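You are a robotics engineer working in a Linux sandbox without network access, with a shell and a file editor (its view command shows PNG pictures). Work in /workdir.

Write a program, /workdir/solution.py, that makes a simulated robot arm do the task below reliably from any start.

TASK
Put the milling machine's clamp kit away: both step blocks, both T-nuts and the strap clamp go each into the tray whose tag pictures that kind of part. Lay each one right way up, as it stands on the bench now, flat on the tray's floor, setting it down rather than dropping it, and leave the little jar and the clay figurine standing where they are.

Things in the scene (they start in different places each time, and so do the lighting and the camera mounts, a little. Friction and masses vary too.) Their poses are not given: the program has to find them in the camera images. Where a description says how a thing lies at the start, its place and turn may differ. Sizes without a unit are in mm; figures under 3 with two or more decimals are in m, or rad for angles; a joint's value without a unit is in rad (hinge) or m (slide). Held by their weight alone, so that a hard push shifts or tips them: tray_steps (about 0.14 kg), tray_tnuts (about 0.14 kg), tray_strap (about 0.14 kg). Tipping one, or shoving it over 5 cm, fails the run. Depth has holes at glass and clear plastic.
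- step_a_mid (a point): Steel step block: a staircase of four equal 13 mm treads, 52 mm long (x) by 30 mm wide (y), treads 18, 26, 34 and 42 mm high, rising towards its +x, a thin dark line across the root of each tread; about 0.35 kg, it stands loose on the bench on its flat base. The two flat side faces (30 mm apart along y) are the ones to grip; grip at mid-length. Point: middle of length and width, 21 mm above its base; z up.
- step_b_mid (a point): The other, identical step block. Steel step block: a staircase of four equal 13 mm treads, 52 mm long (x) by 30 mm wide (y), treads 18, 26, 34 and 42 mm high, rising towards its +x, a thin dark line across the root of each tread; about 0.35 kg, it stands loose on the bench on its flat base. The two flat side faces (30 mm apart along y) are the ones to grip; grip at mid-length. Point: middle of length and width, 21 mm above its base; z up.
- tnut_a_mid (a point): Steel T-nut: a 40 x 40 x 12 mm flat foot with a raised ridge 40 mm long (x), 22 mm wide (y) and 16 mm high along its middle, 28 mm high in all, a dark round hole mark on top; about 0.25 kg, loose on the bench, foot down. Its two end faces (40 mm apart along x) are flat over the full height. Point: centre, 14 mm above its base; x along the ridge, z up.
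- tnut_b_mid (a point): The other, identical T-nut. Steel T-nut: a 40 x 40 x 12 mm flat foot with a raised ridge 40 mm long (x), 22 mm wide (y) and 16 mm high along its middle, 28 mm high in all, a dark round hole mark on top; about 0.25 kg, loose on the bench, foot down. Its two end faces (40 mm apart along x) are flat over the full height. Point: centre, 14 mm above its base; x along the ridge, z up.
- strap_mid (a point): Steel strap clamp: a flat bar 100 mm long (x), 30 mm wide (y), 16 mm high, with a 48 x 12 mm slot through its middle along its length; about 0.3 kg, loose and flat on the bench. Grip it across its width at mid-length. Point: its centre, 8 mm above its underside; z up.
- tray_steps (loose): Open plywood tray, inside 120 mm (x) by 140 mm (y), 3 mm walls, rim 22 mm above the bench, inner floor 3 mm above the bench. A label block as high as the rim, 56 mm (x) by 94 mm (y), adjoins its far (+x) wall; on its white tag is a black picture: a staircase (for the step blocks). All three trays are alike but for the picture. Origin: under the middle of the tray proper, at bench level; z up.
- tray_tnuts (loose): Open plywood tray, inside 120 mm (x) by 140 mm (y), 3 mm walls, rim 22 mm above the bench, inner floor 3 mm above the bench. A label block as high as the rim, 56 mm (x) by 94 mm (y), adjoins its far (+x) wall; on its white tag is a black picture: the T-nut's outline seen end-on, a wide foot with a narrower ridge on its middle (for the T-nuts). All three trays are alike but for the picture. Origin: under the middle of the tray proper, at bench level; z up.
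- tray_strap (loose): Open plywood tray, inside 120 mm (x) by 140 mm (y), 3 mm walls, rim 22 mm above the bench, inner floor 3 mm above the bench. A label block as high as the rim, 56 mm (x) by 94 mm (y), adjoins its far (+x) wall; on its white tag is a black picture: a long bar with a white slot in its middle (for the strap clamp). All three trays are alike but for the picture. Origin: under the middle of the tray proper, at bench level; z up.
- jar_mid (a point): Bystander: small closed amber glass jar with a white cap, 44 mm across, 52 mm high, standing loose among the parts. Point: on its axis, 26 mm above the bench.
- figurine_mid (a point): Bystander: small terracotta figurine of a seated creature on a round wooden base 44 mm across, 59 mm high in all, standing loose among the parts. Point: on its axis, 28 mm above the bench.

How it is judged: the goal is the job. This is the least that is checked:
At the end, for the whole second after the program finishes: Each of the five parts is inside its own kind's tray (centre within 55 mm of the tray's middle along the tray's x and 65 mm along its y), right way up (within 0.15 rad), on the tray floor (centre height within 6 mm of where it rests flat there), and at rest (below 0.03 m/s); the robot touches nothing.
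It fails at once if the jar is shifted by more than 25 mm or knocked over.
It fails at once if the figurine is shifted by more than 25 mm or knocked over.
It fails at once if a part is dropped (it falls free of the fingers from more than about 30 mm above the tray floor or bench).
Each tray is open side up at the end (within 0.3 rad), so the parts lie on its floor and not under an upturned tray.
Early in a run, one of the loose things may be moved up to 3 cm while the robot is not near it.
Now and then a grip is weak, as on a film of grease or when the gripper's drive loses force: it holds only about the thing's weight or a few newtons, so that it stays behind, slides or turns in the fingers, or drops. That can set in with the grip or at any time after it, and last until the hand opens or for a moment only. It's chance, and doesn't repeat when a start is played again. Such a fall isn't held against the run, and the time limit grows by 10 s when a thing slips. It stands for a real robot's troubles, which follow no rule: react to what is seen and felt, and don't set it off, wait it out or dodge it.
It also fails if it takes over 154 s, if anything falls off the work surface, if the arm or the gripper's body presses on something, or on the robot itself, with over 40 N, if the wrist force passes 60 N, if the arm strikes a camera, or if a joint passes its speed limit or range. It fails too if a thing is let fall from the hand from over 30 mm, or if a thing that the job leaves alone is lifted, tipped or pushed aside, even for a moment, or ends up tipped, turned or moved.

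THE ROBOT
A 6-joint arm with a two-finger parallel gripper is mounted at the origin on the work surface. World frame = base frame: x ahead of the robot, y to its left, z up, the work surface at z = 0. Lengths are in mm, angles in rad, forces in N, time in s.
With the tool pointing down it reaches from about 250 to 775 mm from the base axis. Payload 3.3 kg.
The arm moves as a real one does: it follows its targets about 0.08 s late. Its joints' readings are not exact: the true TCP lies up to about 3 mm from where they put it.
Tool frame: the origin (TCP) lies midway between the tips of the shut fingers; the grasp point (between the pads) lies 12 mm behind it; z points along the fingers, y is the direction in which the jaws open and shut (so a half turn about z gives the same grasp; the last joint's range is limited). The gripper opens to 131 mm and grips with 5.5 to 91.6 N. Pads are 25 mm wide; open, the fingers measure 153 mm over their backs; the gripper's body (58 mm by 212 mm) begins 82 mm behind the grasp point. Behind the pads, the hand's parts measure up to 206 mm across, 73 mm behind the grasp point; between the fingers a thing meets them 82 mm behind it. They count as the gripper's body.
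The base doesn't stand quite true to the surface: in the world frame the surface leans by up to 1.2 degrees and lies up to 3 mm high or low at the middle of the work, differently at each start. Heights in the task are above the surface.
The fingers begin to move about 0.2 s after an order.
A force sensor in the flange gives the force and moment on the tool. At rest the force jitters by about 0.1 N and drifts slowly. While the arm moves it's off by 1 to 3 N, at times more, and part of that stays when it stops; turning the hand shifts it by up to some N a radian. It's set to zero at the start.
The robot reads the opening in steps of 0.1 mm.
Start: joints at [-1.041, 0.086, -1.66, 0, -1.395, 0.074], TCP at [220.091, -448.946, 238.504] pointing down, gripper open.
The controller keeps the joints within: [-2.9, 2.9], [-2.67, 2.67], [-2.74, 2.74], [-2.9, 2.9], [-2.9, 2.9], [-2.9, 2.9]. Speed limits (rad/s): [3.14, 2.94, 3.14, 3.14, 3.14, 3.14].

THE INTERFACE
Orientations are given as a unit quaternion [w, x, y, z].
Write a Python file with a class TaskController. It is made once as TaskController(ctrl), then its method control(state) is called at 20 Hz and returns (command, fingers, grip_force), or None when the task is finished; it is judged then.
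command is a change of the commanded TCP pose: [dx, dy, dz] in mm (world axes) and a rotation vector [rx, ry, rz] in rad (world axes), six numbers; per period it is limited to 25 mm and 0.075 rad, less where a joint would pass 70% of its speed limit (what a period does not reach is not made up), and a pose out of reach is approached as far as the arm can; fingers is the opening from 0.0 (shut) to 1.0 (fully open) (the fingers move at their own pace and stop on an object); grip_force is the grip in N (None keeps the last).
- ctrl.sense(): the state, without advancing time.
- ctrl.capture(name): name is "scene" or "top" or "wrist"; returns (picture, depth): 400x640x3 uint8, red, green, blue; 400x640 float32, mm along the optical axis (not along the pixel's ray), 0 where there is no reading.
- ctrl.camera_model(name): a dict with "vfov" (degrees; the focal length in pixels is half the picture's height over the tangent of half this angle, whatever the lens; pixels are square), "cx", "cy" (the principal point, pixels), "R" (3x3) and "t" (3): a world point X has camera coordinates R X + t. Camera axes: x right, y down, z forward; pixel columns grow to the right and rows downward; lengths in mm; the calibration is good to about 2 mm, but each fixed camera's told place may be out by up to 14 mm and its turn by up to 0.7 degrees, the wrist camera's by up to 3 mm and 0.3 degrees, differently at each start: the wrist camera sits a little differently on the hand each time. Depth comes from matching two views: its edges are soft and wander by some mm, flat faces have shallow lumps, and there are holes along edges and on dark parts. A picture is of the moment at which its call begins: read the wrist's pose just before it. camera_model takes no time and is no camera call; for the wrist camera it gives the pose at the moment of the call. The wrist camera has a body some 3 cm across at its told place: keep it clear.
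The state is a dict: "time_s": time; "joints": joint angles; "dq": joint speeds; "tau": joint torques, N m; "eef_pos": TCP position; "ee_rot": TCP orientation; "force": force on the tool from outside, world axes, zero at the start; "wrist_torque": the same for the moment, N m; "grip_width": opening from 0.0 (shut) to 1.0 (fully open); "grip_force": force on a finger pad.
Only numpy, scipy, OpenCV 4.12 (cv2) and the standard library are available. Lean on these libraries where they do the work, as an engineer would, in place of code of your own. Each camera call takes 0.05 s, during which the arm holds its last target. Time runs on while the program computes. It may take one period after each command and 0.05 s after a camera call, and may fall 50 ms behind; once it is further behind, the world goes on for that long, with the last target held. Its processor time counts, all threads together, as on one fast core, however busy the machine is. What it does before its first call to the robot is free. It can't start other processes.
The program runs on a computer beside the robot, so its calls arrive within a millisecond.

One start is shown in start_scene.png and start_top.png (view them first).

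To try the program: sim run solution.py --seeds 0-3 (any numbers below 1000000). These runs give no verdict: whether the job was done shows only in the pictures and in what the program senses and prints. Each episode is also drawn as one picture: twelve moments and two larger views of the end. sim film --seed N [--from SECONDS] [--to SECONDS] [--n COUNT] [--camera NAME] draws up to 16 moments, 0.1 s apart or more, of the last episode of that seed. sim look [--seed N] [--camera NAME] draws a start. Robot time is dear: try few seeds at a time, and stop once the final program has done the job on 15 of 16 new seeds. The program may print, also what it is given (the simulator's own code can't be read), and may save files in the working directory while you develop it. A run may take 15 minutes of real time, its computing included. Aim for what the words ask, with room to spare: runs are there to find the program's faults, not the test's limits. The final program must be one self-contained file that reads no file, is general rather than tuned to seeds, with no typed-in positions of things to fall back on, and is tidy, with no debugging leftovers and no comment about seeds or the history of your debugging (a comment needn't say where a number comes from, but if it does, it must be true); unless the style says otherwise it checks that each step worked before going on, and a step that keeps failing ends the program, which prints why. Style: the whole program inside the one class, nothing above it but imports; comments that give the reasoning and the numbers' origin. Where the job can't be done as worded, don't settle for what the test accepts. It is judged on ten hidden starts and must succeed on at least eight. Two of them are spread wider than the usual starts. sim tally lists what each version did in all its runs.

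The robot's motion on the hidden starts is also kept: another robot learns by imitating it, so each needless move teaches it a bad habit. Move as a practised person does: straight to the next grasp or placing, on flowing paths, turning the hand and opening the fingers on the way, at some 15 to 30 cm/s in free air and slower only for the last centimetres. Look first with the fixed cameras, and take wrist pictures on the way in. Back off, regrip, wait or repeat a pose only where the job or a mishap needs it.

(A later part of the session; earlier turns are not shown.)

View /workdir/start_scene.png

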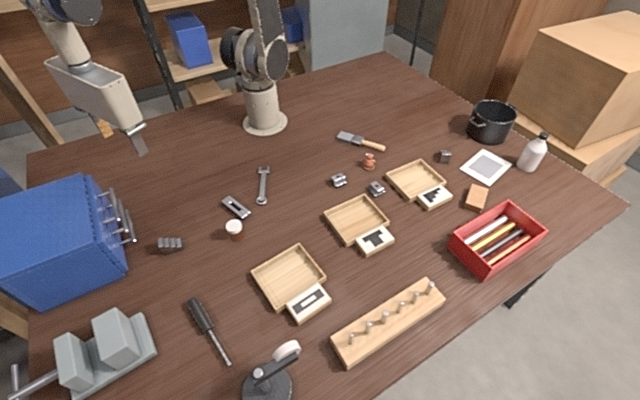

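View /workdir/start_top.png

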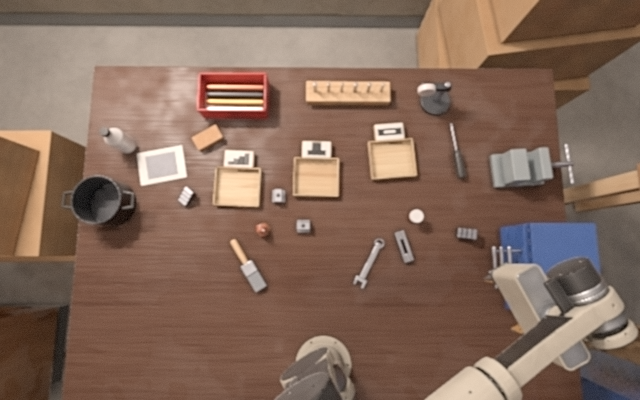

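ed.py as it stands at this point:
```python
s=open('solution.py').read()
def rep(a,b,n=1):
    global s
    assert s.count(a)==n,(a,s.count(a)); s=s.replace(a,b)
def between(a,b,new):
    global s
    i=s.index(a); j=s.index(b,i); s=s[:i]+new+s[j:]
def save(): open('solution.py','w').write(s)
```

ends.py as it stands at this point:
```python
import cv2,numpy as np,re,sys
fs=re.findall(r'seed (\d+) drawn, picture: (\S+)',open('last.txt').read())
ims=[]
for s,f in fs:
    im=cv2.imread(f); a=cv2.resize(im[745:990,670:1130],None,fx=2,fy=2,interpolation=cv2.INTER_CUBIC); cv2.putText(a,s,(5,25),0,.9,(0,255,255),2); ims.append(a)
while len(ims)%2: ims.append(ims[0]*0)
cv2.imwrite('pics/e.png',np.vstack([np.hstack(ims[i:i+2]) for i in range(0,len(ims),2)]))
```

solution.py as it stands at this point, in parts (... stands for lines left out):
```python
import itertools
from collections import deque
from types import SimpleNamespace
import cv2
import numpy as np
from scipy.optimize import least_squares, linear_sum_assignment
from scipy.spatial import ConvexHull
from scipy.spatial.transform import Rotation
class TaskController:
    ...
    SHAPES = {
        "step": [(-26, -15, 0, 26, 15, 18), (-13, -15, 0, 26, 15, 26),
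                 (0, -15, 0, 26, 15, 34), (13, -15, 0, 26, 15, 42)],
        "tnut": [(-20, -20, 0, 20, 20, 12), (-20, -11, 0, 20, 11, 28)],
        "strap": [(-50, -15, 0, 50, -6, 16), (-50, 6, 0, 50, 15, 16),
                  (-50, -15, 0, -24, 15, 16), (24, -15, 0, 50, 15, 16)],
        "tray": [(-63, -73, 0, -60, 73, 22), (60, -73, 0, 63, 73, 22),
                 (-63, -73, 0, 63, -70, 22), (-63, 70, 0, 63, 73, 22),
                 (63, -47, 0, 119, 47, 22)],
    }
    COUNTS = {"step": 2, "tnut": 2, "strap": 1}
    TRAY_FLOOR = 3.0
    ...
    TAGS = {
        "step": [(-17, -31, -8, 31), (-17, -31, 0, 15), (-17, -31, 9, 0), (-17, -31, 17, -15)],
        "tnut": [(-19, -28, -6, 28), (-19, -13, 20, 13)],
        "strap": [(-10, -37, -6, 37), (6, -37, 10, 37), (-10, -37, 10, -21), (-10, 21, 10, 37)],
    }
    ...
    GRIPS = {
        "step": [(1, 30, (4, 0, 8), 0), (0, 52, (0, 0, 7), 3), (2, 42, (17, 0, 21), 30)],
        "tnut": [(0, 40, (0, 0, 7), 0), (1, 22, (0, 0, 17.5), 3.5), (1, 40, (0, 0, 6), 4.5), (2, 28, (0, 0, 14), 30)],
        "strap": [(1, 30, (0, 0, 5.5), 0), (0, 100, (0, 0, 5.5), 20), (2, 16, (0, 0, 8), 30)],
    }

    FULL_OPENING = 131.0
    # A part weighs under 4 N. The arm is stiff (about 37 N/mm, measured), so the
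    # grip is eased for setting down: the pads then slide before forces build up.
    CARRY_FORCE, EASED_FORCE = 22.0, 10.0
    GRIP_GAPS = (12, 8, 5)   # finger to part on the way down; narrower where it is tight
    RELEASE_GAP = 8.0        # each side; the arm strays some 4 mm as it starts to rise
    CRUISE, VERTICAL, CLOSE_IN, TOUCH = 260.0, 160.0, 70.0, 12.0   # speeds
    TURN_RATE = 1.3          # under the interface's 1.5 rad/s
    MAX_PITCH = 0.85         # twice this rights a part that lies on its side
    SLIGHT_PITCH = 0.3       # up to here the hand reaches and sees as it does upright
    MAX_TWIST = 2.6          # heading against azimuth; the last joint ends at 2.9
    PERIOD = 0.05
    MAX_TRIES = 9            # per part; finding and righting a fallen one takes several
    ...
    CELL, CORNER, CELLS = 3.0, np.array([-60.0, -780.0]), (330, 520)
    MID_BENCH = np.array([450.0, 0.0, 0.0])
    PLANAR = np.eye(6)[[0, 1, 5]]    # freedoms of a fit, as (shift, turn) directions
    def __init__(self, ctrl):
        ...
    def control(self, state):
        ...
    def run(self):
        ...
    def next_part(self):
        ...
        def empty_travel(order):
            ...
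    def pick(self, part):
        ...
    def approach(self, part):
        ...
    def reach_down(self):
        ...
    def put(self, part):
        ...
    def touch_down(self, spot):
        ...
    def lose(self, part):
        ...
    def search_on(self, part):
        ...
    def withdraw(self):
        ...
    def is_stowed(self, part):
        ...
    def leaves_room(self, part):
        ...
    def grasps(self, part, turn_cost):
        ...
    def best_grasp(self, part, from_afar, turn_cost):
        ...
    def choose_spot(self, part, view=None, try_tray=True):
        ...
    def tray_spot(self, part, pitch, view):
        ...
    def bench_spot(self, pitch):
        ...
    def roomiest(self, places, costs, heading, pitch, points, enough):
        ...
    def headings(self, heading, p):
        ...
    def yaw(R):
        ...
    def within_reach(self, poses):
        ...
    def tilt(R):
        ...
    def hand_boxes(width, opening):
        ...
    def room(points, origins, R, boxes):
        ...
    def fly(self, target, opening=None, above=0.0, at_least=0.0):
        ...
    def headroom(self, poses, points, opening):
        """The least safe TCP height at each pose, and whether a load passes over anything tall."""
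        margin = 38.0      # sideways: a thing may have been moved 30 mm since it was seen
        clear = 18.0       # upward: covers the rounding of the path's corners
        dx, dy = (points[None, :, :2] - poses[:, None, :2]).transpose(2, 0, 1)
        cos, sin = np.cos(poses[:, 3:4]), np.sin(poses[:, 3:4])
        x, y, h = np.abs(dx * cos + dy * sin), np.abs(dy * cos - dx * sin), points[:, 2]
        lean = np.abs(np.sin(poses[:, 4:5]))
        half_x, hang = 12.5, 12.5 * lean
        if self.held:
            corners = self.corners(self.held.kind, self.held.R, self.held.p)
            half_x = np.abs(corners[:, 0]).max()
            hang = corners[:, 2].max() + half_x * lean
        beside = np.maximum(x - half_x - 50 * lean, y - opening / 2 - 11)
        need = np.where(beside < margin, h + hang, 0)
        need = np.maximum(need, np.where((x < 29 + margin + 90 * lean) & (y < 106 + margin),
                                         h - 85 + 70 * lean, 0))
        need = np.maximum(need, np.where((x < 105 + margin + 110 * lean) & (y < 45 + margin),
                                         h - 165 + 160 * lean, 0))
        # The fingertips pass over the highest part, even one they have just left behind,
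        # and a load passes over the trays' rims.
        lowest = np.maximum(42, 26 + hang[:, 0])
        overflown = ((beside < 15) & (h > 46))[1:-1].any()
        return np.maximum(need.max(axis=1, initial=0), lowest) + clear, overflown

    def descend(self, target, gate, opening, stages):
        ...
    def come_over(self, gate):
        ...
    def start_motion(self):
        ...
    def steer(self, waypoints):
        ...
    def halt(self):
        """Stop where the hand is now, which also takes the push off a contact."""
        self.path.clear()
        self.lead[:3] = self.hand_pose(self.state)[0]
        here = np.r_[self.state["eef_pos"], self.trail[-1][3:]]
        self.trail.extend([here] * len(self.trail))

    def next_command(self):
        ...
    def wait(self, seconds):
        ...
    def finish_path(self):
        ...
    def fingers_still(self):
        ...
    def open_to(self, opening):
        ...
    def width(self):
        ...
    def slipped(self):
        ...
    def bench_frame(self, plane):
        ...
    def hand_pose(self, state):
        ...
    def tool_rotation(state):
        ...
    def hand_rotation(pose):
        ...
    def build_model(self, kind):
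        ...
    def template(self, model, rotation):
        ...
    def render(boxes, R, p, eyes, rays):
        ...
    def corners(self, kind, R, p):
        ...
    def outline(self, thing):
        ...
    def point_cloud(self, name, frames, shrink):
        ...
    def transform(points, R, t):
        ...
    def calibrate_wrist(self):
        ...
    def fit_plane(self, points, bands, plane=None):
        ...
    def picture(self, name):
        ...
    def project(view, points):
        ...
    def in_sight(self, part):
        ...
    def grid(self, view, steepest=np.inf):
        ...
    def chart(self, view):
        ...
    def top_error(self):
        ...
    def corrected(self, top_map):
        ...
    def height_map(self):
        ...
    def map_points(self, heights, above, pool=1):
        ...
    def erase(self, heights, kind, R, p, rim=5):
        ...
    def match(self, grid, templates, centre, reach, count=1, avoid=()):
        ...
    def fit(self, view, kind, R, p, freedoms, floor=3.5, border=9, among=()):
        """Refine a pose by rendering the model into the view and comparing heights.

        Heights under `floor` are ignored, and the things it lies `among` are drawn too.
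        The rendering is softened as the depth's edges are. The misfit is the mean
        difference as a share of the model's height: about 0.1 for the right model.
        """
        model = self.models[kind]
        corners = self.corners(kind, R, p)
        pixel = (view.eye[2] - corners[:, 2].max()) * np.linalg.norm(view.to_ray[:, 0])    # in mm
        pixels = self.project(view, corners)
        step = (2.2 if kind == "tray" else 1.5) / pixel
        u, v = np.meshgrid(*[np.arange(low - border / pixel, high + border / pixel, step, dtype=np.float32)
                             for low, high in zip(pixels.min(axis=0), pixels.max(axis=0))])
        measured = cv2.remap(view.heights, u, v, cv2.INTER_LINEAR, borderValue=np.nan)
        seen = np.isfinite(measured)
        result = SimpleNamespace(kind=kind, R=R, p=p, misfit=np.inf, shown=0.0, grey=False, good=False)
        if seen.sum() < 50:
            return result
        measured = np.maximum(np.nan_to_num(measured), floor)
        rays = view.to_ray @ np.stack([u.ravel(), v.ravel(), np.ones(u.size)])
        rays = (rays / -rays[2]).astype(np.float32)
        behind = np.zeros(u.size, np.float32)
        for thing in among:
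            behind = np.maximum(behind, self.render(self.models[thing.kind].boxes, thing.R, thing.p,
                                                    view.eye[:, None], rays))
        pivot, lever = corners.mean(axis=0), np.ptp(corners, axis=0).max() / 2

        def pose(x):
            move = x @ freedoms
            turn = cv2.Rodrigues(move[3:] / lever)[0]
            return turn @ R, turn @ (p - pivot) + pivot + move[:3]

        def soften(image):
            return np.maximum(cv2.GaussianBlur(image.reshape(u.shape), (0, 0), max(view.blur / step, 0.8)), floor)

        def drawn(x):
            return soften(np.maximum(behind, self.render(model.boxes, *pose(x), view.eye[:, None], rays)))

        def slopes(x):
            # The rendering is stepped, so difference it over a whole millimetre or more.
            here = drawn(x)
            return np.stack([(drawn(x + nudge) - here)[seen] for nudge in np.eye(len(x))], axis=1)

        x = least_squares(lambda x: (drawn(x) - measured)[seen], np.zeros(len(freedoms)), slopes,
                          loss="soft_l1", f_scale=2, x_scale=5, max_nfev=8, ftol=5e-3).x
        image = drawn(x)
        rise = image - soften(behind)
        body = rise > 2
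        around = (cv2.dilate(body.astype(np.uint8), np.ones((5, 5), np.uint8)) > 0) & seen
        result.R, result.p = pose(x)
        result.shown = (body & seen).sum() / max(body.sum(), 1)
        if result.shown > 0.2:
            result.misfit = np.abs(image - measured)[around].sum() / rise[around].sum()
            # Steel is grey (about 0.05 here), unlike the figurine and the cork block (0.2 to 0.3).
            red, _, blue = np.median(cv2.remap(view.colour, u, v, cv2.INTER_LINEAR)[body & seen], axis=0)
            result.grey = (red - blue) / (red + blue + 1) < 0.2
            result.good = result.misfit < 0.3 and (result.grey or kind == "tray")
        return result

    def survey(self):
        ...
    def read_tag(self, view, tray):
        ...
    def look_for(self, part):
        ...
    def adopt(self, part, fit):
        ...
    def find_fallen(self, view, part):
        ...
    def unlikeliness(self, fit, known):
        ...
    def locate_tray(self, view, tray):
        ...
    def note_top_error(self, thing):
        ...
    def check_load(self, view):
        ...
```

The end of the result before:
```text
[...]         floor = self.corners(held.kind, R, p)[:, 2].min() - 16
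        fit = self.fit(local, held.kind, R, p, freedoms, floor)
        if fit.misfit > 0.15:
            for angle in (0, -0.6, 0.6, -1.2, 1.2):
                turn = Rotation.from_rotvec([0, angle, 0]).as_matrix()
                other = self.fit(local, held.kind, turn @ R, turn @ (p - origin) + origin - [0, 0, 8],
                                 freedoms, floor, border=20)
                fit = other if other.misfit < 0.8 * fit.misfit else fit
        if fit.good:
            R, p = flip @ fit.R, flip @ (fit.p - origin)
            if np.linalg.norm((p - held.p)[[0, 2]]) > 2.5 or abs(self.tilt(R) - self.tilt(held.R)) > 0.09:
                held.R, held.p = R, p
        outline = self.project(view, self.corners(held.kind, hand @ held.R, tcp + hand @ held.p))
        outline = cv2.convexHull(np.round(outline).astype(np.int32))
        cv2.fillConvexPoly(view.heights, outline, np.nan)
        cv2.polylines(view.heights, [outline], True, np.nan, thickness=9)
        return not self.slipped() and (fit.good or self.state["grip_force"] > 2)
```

```bash
cd /workdir; python3 - <<'E'
from ed import *
rep("Stop where the hand is now, which also takes the push off a contact.","Stop where the hand is now, so that a contact's force grows no further.")
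rep("A part weighs under 4 N.","A part weighs about 3 N.")
rep("        pixels = self.project(view, corners)\n","        size = np.array(view.heights.shape[::-1])\n        pixels = np.clip(self.project(view, corners), -size, 2 * size)\n")
rep("        need = np.where(beside < margin, h + hang, 0)\n","        # Fingers and load, then the body (85 mm above the tips), then the camera (165 mm).\n        # A lean brings each further out and lower.\n        need = np.where(beside < margin, h + hang, 0)\n")
save()
E
sim run solution.py --seeds 200-207 > last.txt; grep -v drawn last.txt | sed 's/(forces.*limit)//'
cat > ends.py <<'E'
import cv2,numpy as np,re,sys
fs=re.findall(r'seed (\d+) drawn, picture: (\S+)',open('last.txt').read())
ims=[]
for s,f in fs:
    im=cv2.imread(f); a=np.hstack([cv2.resize(im[675:,:600],(400,300)),cv2.resize(im[760:960,720:1080],(540,300),interpolation=cv2.INTER_CUBIC)]); cv2.putText(a,s,(5,45),0,.9,(0,255,255),2); ims.append(a)
while len(ims)%2: ims.append(ims[0]*0)
cv2.imwrite('pics/e.png',np.vstack([np.hstack(ims[i:i+2]) for i in range(0,len(ims),2)]))
E
python3 ends.py
```

View /workdir/pics/e.png

```text
seed 200: ran (31.69 s, 0.29 s of it while the program computed)
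  peaks : {'wrist_N': 12.93, 'joint_speed': 0.51}
  printed:
    All five parts were seen lying flat in their trays.
seed 201: ran (35.63 s, 0.28 s of it while the program computed)
  peaks : {'wrist_N': 12.16, 'joint_speed': 0.51}
  printed:
    All five parts were seen lying flat in their trays.
seed 202: ran (32.54 s, 0.34 s of it while the program computed)
  peaks : {'wrist_N': 13.89, 'joint_speed': 0.5}
  printed:
    All five parts were seen lying flat in their trays.
seed 203: ran (30.59 s, 0.29 s of it while the program computed)
  peaks : {'wrist_N': 14.48, 'joint_speed': 0.51}
  printed:
    All five parts were seen lying flat in their trays.
seed 204: ran (33.98 s, 0.23 s of it while the program computed)
  peaks : {'wrist_N': 10.8, 'joint_speed': 0.37}
  printed:
    All five parts were seen lying flat in their trays.
seed 205: ran (33.04 s, 0.19 s of it while the program computed)
  peaks : {'wrist_N': 17.2, 'joint_speed': 0.49}
  printed:
    All five parts were seen lying flat in their trays.
seed 206: ran (39.53 s, 0.23 s of it while the program computed)
  peaks : {'wrist_N': 15.08, 'joint_speed': 0.44}
  printed:
    14.7 s, step: no room for the fingers
    24.5 s, tnut: slipped from the fingers
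    All five parts were seen lying flat in their trays.
seed 207: ran (31.03 s, 0.13 s of it while the program computed)
  peaks : {'wrist_N': 11.8, 'joint_speed': 0.28}
  printed:
    All five parts were seen lying flat in their trays.
8 run
```

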